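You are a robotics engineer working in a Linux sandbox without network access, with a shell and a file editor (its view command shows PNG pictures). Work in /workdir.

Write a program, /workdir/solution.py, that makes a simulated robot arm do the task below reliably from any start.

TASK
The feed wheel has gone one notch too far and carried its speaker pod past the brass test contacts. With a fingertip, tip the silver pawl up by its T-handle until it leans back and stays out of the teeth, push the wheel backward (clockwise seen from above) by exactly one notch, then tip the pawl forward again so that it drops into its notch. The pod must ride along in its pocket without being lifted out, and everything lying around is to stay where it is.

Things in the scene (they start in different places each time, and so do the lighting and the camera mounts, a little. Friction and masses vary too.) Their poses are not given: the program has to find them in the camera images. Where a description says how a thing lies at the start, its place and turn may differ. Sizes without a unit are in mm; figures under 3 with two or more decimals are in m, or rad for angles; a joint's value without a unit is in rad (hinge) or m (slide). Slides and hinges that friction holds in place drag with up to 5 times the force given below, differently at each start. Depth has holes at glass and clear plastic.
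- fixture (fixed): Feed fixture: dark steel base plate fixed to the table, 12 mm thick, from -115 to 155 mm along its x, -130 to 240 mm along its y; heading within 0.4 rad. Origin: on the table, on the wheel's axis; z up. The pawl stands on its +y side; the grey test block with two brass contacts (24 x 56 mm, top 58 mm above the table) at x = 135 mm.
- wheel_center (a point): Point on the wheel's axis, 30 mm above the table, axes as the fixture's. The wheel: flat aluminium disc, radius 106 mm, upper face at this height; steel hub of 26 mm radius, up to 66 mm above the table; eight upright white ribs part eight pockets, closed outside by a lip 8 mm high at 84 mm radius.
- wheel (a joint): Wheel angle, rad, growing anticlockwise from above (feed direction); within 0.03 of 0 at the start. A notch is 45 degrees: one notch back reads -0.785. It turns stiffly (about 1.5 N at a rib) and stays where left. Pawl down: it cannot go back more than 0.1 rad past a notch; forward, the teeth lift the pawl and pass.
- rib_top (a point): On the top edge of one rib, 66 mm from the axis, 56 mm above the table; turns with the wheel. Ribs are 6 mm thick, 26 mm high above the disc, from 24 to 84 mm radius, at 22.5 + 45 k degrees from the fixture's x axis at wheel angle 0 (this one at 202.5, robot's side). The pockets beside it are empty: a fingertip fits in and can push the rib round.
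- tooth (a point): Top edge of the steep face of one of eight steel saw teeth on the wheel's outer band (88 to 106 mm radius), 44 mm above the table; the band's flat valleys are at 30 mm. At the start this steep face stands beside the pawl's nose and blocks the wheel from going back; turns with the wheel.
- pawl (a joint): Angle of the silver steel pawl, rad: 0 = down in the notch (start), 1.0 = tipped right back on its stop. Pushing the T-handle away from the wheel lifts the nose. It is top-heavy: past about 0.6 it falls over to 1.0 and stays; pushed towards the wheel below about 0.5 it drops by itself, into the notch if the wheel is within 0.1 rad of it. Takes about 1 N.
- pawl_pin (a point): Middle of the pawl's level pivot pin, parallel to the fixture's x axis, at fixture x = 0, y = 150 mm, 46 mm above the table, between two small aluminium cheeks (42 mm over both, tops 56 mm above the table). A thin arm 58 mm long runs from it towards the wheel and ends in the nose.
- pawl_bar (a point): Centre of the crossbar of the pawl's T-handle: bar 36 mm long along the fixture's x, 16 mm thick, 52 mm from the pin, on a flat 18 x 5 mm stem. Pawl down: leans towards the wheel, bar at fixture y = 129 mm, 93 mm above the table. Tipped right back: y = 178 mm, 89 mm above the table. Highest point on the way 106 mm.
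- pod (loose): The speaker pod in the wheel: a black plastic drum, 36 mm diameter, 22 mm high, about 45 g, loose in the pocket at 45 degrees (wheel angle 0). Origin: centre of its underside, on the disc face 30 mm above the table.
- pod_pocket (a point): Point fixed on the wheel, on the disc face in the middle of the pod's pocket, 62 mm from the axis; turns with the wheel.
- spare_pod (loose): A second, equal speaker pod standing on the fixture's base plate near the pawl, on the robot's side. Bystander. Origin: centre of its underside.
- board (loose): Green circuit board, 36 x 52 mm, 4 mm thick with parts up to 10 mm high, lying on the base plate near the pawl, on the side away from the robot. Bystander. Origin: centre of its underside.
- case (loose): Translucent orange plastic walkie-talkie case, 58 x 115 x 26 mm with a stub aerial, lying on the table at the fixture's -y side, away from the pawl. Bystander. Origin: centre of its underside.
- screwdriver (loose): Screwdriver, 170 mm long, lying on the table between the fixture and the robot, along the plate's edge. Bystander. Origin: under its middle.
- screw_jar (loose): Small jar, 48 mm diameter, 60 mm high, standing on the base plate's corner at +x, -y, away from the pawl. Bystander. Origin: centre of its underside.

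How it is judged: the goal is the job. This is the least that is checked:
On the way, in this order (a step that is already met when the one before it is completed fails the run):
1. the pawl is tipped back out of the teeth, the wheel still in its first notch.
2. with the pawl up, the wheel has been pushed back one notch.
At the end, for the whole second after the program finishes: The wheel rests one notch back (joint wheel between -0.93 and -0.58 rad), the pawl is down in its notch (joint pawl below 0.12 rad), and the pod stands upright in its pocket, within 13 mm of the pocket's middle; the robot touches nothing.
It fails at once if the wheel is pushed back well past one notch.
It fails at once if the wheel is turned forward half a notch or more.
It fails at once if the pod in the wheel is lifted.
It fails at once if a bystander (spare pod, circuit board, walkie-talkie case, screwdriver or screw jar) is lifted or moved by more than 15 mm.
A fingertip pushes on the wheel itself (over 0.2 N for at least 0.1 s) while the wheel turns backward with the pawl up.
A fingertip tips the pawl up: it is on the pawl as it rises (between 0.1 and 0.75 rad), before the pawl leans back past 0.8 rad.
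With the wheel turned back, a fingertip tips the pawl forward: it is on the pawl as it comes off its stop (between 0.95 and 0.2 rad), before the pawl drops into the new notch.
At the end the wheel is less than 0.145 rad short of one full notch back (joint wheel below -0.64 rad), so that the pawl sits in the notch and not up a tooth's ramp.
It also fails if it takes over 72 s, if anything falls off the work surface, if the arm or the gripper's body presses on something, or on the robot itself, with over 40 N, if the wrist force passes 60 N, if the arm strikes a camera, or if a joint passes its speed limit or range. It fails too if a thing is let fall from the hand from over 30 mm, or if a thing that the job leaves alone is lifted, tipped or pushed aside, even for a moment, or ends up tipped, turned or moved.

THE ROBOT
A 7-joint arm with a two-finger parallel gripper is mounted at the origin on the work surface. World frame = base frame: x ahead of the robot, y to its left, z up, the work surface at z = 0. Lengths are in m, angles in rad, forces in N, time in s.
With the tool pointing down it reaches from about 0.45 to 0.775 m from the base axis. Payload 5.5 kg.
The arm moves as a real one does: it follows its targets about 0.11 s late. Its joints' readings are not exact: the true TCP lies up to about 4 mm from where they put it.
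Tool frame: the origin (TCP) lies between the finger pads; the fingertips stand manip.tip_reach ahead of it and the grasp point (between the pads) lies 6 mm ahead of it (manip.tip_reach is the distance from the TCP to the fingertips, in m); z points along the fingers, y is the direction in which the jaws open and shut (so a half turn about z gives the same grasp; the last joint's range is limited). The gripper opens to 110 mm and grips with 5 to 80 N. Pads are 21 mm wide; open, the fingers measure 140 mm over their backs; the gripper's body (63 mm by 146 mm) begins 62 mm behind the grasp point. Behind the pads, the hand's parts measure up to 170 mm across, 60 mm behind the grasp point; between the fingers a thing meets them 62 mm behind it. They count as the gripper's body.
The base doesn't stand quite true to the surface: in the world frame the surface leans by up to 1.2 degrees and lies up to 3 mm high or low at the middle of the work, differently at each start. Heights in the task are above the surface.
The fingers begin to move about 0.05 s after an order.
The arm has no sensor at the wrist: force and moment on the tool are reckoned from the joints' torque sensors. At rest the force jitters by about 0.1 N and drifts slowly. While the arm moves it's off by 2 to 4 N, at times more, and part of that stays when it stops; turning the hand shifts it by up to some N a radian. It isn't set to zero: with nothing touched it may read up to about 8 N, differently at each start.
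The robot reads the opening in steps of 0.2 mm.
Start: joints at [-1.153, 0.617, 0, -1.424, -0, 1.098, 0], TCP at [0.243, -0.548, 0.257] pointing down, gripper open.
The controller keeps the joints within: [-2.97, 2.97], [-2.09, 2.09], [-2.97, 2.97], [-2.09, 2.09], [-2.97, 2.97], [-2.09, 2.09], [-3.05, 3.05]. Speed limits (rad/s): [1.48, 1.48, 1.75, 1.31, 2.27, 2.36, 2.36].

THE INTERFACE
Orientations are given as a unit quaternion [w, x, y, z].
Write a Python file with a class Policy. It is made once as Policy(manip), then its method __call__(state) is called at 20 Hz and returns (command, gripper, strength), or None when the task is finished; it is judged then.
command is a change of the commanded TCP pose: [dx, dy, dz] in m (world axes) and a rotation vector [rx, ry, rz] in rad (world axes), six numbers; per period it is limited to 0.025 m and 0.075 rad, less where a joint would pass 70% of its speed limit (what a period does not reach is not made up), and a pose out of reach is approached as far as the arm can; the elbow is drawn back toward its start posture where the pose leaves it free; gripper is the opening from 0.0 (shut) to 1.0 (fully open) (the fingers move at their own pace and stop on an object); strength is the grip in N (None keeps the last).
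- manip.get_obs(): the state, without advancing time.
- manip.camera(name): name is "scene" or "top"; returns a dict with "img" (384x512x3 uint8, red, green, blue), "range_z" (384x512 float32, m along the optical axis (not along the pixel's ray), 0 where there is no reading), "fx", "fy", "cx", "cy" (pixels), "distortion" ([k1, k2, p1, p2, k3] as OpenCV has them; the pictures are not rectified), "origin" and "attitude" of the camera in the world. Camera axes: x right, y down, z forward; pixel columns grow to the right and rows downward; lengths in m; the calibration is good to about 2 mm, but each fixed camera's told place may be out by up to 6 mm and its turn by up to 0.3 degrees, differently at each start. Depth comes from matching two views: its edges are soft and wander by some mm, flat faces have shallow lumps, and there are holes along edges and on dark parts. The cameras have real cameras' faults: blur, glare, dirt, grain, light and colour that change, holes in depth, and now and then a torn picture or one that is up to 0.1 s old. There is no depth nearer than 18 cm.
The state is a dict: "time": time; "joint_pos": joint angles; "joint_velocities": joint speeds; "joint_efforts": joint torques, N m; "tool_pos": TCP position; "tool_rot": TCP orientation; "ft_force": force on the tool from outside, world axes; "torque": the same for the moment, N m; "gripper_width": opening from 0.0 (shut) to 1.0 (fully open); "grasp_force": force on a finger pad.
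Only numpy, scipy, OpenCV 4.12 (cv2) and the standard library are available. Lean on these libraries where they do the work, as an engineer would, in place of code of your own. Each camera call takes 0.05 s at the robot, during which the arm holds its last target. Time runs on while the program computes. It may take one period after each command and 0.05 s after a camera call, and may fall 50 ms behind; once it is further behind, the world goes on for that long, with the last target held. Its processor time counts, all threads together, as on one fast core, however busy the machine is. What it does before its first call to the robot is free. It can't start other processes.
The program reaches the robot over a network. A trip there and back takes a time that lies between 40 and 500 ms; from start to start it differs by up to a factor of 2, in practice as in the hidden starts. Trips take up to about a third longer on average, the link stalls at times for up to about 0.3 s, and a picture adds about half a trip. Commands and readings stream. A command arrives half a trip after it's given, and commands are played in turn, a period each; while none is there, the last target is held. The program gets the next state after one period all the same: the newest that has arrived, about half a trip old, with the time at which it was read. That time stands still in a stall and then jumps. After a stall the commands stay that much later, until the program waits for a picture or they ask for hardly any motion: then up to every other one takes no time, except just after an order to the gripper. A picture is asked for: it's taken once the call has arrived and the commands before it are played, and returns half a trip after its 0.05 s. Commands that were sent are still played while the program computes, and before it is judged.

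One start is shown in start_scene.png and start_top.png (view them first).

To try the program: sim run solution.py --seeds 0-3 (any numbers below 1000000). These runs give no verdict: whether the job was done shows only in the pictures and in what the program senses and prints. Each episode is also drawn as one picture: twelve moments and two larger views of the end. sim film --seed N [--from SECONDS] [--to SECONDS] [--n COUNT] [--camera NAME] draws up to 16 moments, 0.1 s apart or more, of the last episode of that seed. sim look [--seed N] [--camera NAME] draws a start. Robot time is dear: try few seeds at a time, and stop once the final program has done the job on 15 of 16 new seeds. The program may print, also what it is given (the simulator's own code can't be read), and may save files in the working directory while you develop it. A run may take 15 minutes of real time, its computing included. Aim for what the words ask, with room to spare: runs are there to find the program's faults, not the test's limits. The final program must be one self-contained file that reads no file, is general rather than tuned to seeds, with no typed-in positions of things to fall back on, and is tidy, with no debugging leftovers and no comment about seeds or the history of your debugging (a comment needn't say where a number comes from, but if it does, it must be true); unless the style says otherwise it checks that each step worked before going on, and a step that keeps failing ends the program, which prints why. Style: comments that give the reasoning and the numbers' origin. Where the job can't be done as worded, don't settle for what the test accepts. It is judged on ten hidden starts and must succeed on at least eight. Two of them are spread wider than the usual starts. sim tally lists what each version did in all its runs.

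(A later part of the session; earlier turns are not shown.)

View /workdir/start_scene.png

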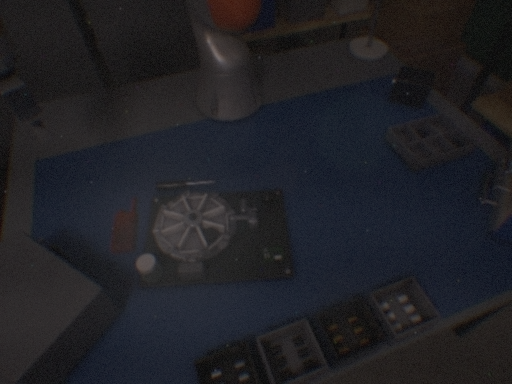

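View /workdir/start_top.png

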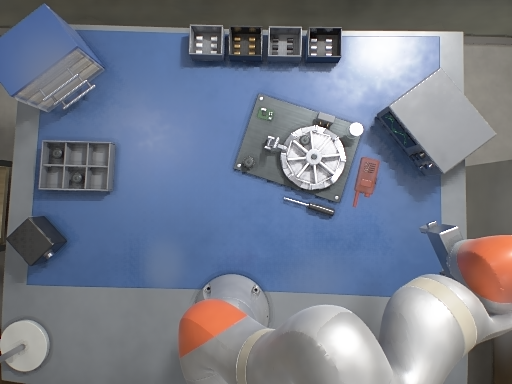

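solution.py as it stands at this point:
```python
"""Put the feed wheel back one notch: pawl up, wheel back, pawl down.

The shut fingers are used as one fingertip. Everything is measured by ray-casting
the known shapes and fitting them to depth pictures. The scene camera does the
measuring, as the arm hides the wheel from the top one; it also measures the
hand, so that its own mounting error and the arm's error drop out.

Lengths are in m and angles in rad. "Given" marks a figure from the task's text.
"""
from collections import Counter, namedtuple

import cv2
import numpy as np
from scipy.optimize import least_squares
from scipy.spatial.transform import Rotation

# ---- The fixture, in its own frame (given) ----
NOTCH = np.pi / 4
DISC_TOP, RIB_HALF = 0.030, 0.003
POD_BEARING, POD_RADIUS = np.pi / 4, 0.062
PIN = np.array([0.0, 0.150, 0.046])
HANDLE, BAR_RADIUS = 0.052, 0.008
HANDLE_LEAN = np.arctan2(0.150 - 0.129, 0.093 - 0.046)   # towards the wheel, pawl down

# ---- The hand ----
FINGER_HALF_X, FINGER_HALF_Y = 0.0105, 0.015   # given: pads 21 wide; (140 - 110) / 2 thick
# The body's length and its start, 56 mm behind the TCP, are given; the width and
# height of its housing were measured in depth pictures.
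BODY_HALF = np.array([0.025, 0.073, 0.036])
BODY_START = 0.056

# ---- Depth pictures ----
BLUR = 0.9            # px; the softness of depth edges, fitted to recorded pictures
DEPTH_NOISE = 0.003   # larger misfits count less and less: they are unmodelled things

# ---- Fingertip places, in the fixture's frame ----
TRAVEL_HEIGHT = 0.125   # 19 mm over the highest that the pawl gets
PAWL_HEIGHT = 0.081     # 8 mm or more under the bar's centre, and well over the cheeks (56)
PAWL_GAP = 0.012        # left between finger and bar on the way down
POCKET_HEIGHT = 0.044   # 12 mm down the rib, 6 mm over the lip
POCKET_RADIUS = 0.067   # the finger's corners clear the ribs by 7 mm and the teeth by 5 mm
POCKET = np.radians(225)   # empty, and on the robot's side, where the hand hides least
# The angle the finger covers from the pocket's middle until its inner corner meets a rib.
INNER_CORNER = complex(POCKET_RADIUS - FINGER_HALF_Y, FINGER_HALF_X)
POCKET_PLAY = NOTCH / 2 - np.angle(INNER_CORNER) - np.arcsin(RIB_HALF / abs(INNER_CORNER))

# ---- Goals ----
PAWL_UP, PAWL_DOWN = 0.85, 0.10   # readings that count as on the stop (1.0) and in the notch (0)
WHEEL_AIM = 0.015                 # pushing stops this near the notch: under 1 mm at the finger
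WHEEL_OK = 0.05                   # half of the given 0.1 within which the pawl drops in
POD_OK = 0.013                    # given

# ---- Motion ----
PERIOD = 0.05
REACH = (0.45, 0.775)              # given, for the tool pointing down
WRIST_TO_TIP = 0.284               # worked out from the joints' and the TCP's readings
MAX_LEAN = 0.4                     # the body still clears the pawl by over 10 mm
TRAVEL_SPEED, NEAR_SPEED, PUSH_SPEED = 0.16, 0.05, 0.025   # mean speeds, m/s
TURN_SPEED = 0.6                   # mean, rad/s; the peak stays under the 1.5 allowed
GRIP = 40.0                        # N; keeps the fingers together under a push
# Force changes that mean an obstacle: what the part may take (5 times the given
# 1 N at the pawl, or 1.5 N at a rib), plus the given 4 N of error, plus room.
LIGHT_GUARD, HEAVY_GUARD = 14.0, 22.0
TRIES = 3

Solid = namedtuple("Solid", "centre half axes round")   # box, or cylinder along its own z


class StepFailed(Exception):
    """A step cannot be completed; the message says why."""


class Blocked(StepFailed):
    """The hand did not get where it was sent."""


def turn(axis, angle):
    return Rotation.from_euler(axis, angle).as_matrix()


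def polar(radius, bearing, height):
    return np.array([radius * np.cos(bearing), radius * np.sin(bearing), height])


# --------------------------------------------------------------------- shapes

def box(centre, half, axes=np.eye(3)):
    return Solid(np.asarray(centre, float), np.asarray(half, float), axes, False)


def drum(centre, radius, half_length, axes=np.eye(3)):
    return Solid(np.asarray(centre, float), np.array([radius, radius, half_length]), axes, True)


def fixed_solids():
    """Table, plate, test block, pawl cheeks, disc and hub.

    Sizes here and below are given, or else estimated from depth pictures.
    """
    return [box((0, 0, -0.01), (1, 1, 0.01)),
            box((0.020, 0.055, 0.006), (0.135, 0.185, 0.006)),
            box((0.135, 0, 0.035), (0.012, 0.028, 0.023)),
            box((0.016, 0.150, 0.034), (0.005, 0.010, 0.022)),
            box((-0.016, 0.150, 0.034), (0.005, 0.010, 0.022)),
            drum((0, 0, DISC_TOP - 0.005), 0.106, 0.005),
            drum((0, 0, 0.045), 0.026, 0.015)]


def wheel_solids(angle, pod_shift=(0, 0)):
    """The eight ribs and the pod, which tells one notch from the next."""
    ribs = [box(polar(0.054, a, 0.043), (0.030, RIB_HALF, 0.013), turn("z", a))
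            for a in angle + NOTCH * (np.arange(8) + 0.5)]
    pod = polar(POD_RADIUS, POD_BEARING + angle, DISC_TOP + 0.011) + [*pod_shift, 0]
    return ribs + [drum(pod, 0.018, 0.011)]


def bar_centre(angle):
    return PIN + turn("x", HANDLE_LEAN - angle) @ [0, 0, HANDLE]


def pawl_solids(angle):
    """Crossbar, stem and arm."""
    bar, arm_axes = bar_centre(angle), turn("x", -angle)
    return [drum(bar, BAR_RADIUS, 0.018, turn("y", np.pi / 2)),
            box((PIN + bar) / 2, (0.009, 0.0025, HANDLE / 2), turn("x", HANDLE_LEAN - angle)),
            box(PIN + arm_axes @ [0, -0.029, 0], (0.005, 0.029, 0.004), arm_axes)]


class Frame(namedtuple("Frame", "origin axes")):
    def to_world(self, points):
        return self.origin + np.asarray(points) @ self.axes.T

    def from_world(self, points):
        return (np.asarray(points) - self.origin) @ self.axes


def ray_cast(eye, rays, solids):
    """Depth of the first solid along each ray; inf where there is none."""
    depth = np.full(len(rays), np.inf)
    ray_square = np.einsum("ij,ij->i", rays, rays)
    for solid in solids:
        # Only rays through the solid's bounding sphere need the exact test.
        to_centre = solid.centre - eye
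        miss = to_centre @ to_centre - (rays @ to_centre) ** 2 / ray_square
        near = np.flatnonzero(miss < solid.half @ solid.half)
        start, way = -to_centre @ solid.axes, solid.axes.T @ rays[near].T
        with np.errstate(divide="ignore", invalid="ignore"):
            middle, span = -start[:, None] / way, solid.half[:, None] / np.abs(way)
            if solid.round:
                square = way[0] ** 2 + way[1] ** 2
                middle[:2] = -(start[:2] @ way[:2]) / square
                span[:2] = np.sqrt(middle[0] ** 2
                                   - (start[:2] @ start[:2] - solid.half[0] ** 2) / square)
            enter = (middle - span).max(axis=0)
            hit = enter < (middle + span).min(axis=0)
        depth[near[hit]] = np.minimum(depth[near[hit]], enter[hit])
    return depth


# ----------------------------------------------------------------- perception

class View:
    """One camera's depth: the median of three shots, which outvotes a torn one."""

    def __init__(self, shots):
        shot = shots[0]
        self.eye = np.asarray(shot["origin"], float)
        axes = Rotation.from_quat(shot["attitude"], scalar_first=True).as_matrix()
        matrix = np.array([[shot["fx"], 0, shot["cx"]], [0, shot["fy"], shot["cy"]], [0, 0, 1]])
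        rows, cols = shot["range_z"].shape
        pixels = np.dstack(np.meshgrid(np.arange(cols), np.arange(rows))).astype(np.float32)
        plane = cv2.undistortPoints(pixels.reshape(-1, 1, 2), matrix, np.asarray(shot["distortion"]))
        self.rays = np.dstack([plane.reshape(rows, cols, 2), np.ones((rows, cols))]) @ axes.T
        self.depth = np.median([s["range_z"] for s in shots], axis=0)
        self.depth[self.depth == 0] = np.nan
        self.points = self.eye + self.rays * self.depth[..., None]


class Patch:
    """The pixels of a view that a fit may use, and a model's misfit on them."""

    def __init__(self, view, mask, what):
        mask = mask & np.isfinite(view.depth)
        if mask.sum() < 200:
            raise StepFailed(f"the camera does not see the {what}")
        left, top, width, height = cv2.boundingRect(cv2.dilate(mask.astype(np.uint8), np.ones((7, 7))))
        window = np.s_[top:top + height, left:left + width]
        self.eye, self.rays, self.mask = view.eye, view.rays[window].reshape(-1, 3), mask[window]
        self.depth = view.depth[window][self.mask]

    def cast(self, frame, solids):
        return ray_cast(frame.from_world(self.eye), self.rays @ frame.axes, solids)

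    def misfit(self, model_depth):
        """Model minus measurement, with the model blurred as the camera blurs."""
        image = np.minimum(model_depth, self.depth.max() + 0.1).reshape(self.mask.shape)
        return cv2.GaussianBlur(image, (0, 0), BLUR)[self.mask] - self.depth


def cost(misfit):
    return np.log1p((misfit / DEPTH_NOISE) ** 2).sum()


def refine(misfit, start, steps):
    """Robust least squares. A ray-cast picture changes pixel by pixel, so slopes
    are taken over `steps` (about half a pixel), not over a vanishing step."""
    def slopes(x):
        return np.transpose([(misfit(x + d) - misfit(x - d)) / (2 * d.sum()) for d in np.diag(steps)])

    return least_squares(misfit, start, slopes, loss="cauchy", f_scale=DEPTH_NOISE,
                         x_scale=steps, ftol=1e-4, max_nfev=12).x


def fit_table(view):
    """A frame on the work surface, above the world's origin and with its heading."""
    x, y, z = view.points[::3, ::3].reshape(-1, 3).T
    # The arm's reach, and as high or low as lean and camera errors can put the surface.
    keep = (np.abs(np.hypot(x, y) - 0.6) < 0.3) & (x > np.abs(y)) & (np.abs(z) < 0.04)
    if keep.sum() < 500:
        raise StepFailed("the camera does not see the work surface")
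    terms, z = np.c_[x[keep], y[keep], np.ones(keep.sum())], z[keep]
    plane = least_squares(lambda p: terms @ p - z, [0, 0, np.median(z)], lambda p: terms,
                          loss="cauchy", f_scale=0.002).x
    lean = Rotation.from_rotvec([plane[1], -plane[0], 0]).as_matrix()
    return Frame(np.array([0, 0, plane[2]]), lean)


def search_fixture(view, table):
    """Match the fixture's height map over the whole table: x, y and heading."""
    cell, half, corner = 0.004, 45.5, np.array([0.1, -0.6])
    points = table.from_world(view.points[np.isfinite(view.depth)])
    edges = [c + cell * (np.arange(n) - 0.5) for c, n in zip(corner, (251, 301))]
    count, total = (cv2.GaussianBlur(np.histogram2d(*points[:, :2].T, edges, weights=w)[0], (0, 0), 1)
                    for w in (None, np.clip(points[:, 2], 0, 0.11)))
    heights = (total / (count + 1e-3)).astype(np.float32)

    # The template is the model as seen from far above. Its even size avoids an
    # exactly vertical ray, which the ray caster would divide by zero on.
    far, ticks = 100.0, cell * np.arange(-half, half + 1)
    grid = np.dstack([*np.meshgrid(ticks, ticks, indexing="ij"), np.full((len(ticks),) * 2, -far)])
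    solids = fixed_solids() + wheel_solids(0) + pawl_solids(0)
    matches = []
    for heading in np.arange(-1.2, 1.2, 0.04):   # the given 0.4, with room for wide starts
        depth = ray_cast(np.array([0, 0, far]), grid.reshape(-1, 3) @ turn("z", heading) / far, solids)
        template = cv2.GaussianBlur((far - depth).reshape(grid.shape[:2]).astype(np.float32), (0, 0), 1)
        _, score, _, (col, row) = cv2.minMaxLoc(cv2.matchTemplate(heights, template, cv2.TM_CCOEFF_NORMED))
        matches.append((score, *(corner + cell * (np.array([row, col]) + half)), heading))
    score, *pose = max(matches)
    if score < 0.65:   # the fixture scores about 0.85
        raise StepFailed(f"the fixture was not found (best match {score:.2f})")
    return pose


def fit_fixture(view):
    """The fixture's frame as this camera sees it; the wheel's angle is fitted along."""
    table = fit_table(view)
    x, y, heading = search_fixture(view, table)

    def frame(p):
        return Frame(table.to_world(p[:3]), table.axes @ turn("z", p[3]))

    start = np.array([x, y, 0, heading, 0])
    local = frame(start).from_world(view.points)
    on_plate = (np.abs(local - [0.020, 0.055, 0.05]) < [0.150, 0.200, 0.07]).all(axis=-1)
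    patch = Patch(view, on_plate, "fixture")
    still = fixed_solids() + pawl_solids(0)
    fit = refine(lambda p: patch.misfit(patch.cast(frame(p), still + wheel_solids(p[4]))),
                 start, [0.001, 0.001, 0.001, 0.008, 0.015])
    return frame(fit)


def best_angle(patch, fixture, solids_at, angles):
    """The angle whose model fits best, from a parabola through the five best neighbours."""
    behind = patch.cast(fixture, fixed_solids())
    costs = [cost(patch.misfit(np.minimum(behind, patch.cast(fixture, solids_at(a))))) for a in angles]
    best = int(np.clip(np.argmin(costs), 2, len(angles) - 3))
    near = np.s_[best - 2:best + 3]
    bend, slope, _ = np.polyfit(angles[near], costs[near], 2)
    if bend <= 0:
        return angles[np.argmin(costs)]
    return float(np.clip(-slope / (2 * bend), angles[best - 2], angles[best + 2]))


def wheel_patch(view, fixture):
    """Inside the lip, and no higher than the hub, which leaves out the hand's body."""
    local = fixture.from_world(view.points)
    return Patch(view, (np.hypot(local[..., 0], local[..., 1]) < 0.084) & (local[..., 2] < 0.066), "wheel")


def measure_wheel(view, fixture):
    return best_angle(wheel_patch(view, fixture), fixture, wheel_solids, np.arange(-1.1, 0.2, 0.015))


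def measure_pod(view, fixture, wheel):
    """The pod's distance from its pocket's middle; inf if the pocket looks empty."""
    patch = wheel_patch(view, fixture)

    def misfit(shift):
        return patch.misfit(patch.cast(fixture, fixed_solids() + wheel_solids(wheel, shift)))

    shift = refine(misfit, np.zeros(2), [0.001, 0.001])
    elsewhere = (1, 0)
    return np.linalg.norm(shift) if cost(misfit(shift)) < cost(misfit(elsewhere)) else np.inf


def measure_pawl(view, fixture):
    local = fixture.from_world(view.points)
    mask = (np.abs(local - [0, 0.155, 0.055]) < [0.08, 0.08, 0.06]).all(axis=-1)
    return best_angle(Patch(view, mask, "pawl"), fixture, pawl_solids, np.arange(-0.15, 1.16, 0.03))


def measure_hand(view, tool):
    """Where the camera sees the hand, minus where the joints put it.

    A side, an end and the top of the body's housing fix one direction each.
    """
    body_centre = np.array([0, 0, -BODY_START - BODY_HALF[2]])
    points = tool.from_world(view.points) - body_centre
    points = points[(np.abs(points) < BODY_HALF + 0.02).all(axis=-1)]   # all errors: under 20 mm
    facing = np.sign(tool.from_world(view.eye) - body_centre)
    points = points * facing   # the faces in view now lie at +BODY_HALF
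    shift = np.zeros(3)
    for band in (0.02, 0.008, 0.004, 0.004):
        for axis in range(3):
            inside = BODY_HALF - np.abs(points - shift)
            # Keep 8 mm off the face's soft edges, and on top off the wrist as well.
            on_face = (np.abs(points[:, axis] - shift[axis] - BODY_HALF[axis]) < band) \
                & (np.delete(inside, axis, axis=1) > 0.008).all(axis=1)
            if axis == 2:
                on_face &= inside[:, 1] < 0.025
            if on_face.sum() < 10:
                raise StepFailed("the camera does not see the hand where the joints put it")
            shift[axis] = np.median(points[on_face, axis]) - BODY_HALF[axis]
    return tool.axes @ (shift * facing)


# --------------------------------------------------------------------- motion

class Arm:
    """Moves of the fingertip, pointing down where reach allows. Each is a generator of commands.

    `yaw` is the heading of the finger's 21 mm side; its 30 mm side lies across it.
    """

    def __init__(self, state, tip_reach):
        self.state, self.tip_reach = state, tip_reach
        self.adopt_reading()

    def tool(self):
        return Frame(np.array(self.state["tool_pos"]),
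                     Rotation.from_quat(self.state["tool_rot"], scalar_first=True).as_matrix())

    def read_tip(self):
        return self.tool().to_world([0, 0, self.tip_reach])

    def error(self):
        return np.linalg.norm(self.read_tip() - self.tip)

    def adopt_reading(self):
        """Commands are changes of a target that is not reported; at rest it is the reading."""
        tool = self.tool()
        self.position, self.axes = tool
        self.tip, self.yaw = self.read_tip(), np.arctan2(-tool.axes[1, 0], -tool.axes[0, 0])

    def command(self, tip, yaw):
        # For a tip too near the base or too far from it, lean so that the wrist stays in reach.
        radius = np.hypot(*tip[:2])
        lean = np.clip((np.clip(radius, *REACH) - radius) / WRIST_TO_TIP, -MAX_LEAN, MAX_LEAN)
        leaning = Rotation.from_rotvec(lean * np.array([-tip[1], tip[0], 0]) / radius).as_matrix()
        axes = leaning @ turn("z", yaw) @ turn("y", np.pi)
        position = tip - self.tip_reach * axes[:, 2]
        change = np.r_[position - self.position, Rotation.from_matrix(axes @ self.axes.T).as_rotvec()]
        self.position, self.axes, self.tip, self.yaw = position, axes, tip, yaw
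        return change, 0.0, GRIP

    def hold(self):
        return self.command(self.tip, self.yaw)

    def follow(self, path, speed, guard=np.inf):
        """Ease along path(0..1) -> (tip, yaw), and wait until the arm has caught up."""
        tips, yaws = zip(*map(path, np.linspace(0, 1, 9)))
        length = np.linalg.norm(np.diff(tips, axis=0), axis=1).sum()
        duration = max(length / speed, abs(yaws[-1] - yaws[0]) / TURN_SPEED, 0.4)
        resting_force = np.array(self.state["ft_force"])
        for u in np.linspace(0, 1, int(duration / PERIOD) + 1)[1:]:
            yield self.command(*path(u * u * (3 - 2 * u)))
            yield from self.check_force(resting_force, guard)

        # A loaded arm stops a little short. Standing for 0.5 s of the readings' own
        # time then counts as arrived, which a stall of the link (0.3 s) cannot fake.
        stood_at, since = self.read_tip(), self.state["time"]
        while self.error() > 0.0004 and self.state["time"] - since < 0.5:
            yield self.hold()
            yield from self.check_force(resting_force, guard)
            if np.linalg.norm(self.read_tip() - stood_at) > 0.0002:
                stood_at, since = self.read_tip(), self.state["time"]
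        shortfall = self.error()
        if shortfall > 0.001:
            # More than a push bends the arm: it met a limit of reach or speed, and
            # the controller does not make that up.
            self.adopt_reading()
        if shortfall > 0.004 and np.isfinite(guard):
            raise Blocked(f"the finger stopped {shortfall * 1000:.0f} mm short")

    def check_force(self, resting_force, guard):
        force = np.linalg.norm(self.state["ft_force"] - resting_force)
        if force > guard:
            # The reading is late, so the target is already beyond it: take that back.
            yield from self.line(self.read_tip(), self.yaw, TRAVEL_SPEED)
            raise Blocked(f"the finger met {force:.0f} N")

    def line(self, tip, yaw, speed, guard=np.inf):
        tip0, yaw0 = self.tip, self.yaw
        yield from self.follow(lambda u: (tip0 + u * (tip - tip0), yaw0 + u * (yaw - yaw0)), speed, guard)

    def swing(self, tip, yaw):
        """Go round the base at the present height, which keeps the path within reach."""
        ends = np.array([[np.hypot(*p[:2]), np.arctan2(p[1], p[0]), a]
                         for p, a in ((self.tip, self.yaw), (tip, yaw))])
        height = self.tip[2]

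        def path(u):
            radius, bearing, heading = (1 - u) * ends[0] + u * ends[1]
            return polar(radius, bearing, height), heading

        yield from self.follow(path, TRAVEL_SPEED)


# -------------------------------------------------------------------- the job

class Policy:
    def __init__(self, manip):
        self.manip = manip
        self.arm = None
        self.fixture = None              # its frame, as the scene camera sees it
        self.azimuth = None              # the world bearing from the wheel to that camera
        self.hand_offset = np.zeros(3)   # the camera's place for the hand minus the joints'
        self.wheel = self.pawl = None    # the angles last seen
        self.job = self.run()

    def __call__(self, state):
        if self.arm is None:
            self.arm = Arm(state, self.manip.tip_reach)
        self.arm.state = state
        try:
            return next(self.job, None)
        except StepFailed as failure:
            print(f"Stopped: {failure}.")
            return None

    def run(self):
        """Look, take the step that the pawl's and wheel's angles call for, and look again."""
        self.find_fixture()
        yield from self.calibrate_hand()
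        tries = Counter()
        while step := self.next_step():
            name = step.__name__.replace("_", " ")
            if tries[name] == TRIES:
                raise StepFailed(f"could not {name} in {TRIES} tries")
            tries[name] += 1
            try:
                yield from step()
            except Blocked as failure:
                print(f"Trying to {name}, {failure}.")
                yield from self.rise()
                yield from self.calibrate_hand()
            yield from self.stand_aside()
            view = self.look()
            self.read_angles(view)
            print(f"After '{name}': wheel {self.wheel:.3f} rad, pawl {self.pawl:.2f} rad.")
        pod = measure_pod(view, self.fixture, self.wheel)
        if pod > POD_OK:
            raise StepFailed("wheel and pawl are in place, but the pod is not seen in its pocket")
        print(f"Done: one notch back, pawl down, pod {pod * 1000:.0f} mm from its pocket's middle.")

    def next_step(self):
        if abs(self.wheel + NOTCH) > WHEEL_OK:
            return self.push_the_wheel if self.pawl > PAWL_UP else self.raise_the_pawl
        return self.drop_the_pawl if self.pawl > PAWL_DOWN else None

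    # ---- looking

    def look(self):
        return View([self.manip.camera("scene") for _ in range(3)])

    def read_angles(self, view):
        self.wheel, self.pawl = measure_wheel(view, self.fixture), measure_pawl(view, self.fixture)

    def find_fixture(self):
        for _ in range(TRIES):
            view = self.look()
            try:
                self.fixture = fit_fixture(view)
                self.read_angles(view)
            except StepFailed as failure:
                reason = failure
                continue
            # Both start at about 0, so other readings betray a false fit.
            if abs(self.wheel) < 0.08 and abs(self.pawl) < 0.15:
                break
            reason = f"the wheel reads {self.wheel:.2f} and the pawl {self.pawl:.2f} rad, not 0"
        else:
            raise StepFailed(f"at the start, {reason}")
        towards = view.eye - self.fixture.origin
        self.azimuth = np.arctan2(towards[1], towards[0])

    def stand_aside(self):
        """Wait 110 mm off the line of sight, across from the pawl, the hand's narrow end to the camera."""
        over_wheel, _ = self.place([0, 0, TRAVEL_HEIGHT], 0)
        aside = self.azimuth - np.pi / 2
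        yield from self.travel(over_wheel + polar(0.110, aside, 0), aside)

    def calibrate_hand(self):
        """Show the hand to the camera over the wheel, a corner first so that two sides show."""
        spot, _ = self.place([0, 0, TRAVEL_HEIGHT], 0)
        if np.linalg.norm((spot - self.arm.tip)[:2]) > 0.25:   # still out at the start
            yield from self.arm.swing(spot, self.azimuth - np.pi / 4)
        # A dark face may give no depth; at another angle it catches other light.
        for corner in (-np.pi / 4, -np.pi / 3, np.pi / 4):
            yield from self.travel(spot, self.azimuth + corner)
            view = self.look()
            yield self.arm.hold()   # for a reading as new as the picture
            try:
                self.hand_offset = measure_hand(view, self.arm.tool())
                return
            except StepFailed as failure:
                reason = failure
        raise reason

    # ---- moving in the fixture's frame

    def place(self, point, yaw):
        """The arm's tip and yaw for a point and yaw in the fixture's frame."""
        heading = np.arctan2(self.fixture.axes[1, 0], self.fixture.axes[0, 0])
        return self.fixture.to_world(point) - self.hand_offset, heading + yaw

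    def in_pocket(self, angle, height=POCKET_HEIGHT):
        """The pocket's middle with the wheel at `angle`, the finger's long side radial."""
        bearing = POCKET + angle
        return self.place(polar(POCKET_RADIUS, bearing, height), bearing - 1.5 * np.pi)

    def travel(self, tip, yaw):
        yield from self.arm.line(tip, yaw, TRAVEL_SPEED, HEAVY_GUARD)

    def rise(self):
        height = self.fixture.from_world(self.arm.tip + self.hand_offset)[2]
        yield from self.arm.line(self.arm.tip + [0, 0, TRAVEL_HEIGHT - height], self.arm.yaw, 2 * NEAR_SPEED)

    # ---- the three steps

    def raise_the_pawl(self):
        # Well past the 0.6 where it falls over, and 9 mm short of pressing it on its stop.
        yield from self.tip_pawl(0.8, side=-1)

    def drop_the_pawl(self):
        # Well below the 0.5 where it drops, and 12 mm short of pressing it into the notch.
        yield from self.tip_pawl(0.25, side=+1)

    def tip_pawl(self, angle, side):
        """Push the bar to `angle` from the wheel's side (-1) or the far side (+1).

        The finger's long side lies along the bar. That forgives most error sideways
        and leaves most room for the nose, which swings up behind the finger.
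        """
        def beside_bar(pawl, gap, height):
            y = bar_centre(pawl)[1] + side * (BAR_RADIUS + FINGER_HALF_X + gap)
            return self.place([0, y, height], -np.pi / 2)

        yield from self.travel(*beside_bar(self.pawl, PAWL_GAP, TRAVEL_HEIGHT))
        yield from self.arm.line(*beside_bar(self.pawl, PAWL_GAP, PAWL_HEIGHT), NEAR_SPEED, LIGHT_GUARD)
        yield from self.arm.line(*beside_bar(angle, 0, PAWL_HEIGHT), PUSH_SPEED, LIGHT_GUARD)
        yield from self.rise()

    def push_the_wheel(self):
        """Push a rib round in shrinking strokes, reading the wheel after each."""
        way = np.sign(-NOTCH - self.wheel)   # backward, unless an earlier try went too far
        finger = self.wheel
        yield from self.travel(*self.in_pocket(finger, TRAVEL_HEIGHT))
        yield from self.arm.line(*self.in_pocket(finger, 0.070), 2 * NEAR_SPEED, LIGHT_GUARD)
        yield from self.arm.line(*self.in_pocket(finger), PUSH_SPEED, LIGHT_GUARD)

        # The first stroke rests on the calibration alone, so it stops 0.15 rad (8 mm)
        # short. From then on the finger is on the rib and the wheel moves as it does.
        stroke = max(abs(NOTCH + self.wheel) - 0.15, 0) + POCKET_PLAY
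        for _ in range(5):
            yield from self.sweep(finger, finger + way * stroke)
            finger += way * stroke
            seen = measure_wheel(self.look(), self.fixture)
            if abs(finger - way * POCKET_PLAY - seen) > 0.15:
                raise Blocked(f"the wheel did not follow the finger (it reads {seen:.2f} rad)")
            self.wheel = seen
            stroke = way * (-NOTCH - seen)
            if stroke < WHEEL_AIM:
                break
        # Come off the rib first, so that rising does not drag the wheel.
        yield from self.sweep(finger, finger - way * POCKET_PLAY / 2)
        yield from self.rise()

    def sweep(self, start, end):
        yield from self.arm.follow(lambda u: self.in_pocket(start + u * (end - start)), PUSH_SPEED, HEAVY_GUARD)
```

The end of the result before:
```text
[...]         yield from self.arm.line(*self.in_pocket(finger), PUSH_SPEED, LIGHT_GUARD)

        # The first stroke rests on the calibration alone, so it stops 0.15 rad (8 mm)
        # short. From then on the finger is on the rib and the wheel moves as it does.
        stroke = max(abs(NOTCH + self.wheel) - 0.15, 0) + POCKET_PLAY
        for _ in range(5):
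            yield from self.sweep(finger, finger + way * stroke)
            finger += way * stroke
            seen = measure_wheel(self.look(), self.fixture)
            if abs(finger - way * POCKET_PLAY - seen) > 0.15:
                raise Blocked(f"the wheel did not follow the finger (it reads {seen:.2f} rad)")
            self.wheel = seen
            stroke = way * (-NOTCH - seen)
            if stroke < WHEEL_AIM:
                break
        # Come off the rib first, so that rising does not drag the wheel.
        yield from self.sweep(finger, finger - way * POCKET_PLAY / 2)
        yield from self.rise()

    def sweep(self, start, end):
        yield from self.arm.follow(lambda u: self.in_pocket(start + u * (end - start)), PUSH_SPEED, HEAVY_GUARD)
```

```bash
cd /workdir; python3 - <<'E'
s=open('solution.py').read()
a='''        if shortfall > 0.001:
            # More than a push bends the arm: it met a limit of reach or speed, and
            # the controller does not make that up.'''
assert a in s
s=s.replace(a,'''        if shortfall > 0.002:
            # A push bends the arm by under 1 mm, so it met a limit of reach or speed,
            # and the controller does not make that up.''')
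s=s.replace('"""The hand did not get where it was sent."""','"""A move met an obstacle or missed its part; worth another try."""')
open('solution.py','w').write(s)
E
sim run solution.py --seeds 100-107
```

```text
seed 100: ran (36.74 s, 0.65 s of it while the program computed)
  peaks (forces smoothed over 0.04 s; joint_speed as a share of its limit): {'wrist_N': 11.94, 'joint_speed': 0.45}
  printed:
    After 'raise the pawl': wheel 0.029 rad, pawl 1.01 rad.
    After 'push the wheel': wheel -0.783 rad, pawl 1.00 rad.
    After 'drop the pawl': wheel -0.785 rad, pawl 0.01 rad.
    Done: one notch back, pawl down, pod 1 mm from its pocket's middle.
seed 101: ran (39.73 s, 0.8 s of it while the program computed)
  peaks (forces smoothed over 0.04 s; joint_speed as a share of its limit): {'wrist_N': 12.0, 'joint_speed': 0.31}
  printed:
    After 'raise the pawl': wheel -0.019 rad, pawl 0.98 rad.
    After 'push the wheel': wheel -0.788 rad, pawl 0.99 rad.
    After 'drop the pawl': wheel -0.792 rad, pawl -0.01 rad.
    Done: one notch back, pawl down, pod 1 mm from its pocket's middle.
seed 102: ran (36.68 s, 0.39 s of it while the program computed)
  peaks (forces smoothed over 0.04 s; joint_speed as a share of its limit): {'wrist_N': 12.91, 'joint_speed': 0.48}
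  printed:
    After 'raise the pawl': wheel 0.020 rad, pawl 0.96 rad.
    After 'push the wheel': wheel -0.782 rad, pawl 0.98 rad.
    After 'drop the pawl': wheel -0.785 rad, pawl 0.00 rad.
    Done: one notch back, pawl down, pod 1 mm from its pocket's middle.
seed 103: ran (35.43 s, 0.84 s of it while the program computed)
  peaks (forces smoothed over 0.04 s; joint_speed as a share of its limit): {'wrist_N': 7.21, 'joint_speed': 0.34}
  printed:
    After 'raise the pawl': wheel 0.023 rad, pawl 0.99 rad.
    After 'push the wheel': wheel -0.787 rad, pawl 0.98 rad.
    After 'drop the pawl': wheel -0.790 rad, pawl 0.00 rad.
    Done: one notch back, pawl down, pod 2 mm from its pocket's middle.
seed 104: ran (36.43 s, 0.72 s of it while the program computed)
  peaks (forces smoothed over 0.04 s; joint_speed as a share of its limit): {'wrist_N': 11.79, 'joint_speed': 0.42}
  printed:
    After 'raise the pawl': wheel -0.005 rad, pawl 1.01 rad.
    After 'push the wheel': wheel -0.782 rad, pawl 1.01 rad.
    After 'drop the pawl': wheel -0.783 rad, pawl 0.01 rad.
    Done: one notch back, pawl down, pod 2 mm from its pocket's middle.
seed 105: ran (39.02 s, 0.95 s of it while the program computed)
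  peaks (forces smoothed over 0.04 s; joint_speed as a share of its limit): {'wrist_N': 9.39, 'joint_speed': 0.31}
  printed:
    After 'raise the pawl': wheel -0.003 rad, pawl 1.00 rad.
    After 'push the wheel': wheel -0.783 rad, pawl 1.02 rad.
    After 'drop the pawl': wheel -0.784 rad, pawl -0.00 rad.
    Done: one notch back, pawl down, pod 1 mm from its pocket's middle.
seed 106: ran (36.09 s, 0.71 s of it while the program computed)
  peaks (forces smoothed over 0.04 s; joint_speed as a share of its limit): {'wrist_N': 4.65, 'joint_speed': 0.38}
  printed:
    After 'raise the pawl': wheel 0.027 rad, pawl 0.97 rad.
    After 'push the wheel': wheel -0.791 rad, pawl 0.97 rad.
    After 'drop the pawl': wheel -0.787 rad, pawl -0.01 rad.
    Done: one notch back, pawl down, pod 2 mm from its pocket's middle.
seed 107: ran (34.98 s, 0.69 s of it while the program computed)
  peaks (forces smoothed over 0.04 s; joint_speed as a share of its limit): {'wrist_N': 7.59, 'joint_speed': 0.47}
  printed:
    After 'raise the pawl': wheel -0.011 rad, pawl 0.99 rad.
    After 'push the wheel': wheel -0.787 rad, pawl 0.99 rad.
    After 'drop the pawl': wheel -0.786 rad, pawl -0.00 rad.
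    Done: one notch back, pawl down, pod 0 mm from its pocket's middle.
seed 100 drawn, picture: /workdir/pics/film_28_100.png
seed 101 drawn, picture: /workdir/pics/film_28_101.png
seed 102 drawn, picture: /workdir/pics/film_28_102.png
seed 103 drawn, picture: /workdir/pics/film_28_103.png
seed 104 drawn, picture: /workdir/pics/film_28_104.png
seed 105 drawn, picture: /workdir/pics/film_28_105.png
seed 106 drawn, picture: /workdir/pics/film_28_106.png
seed 107 drawn, picture: /workdir/pics/film_28_107.png
8 run
```

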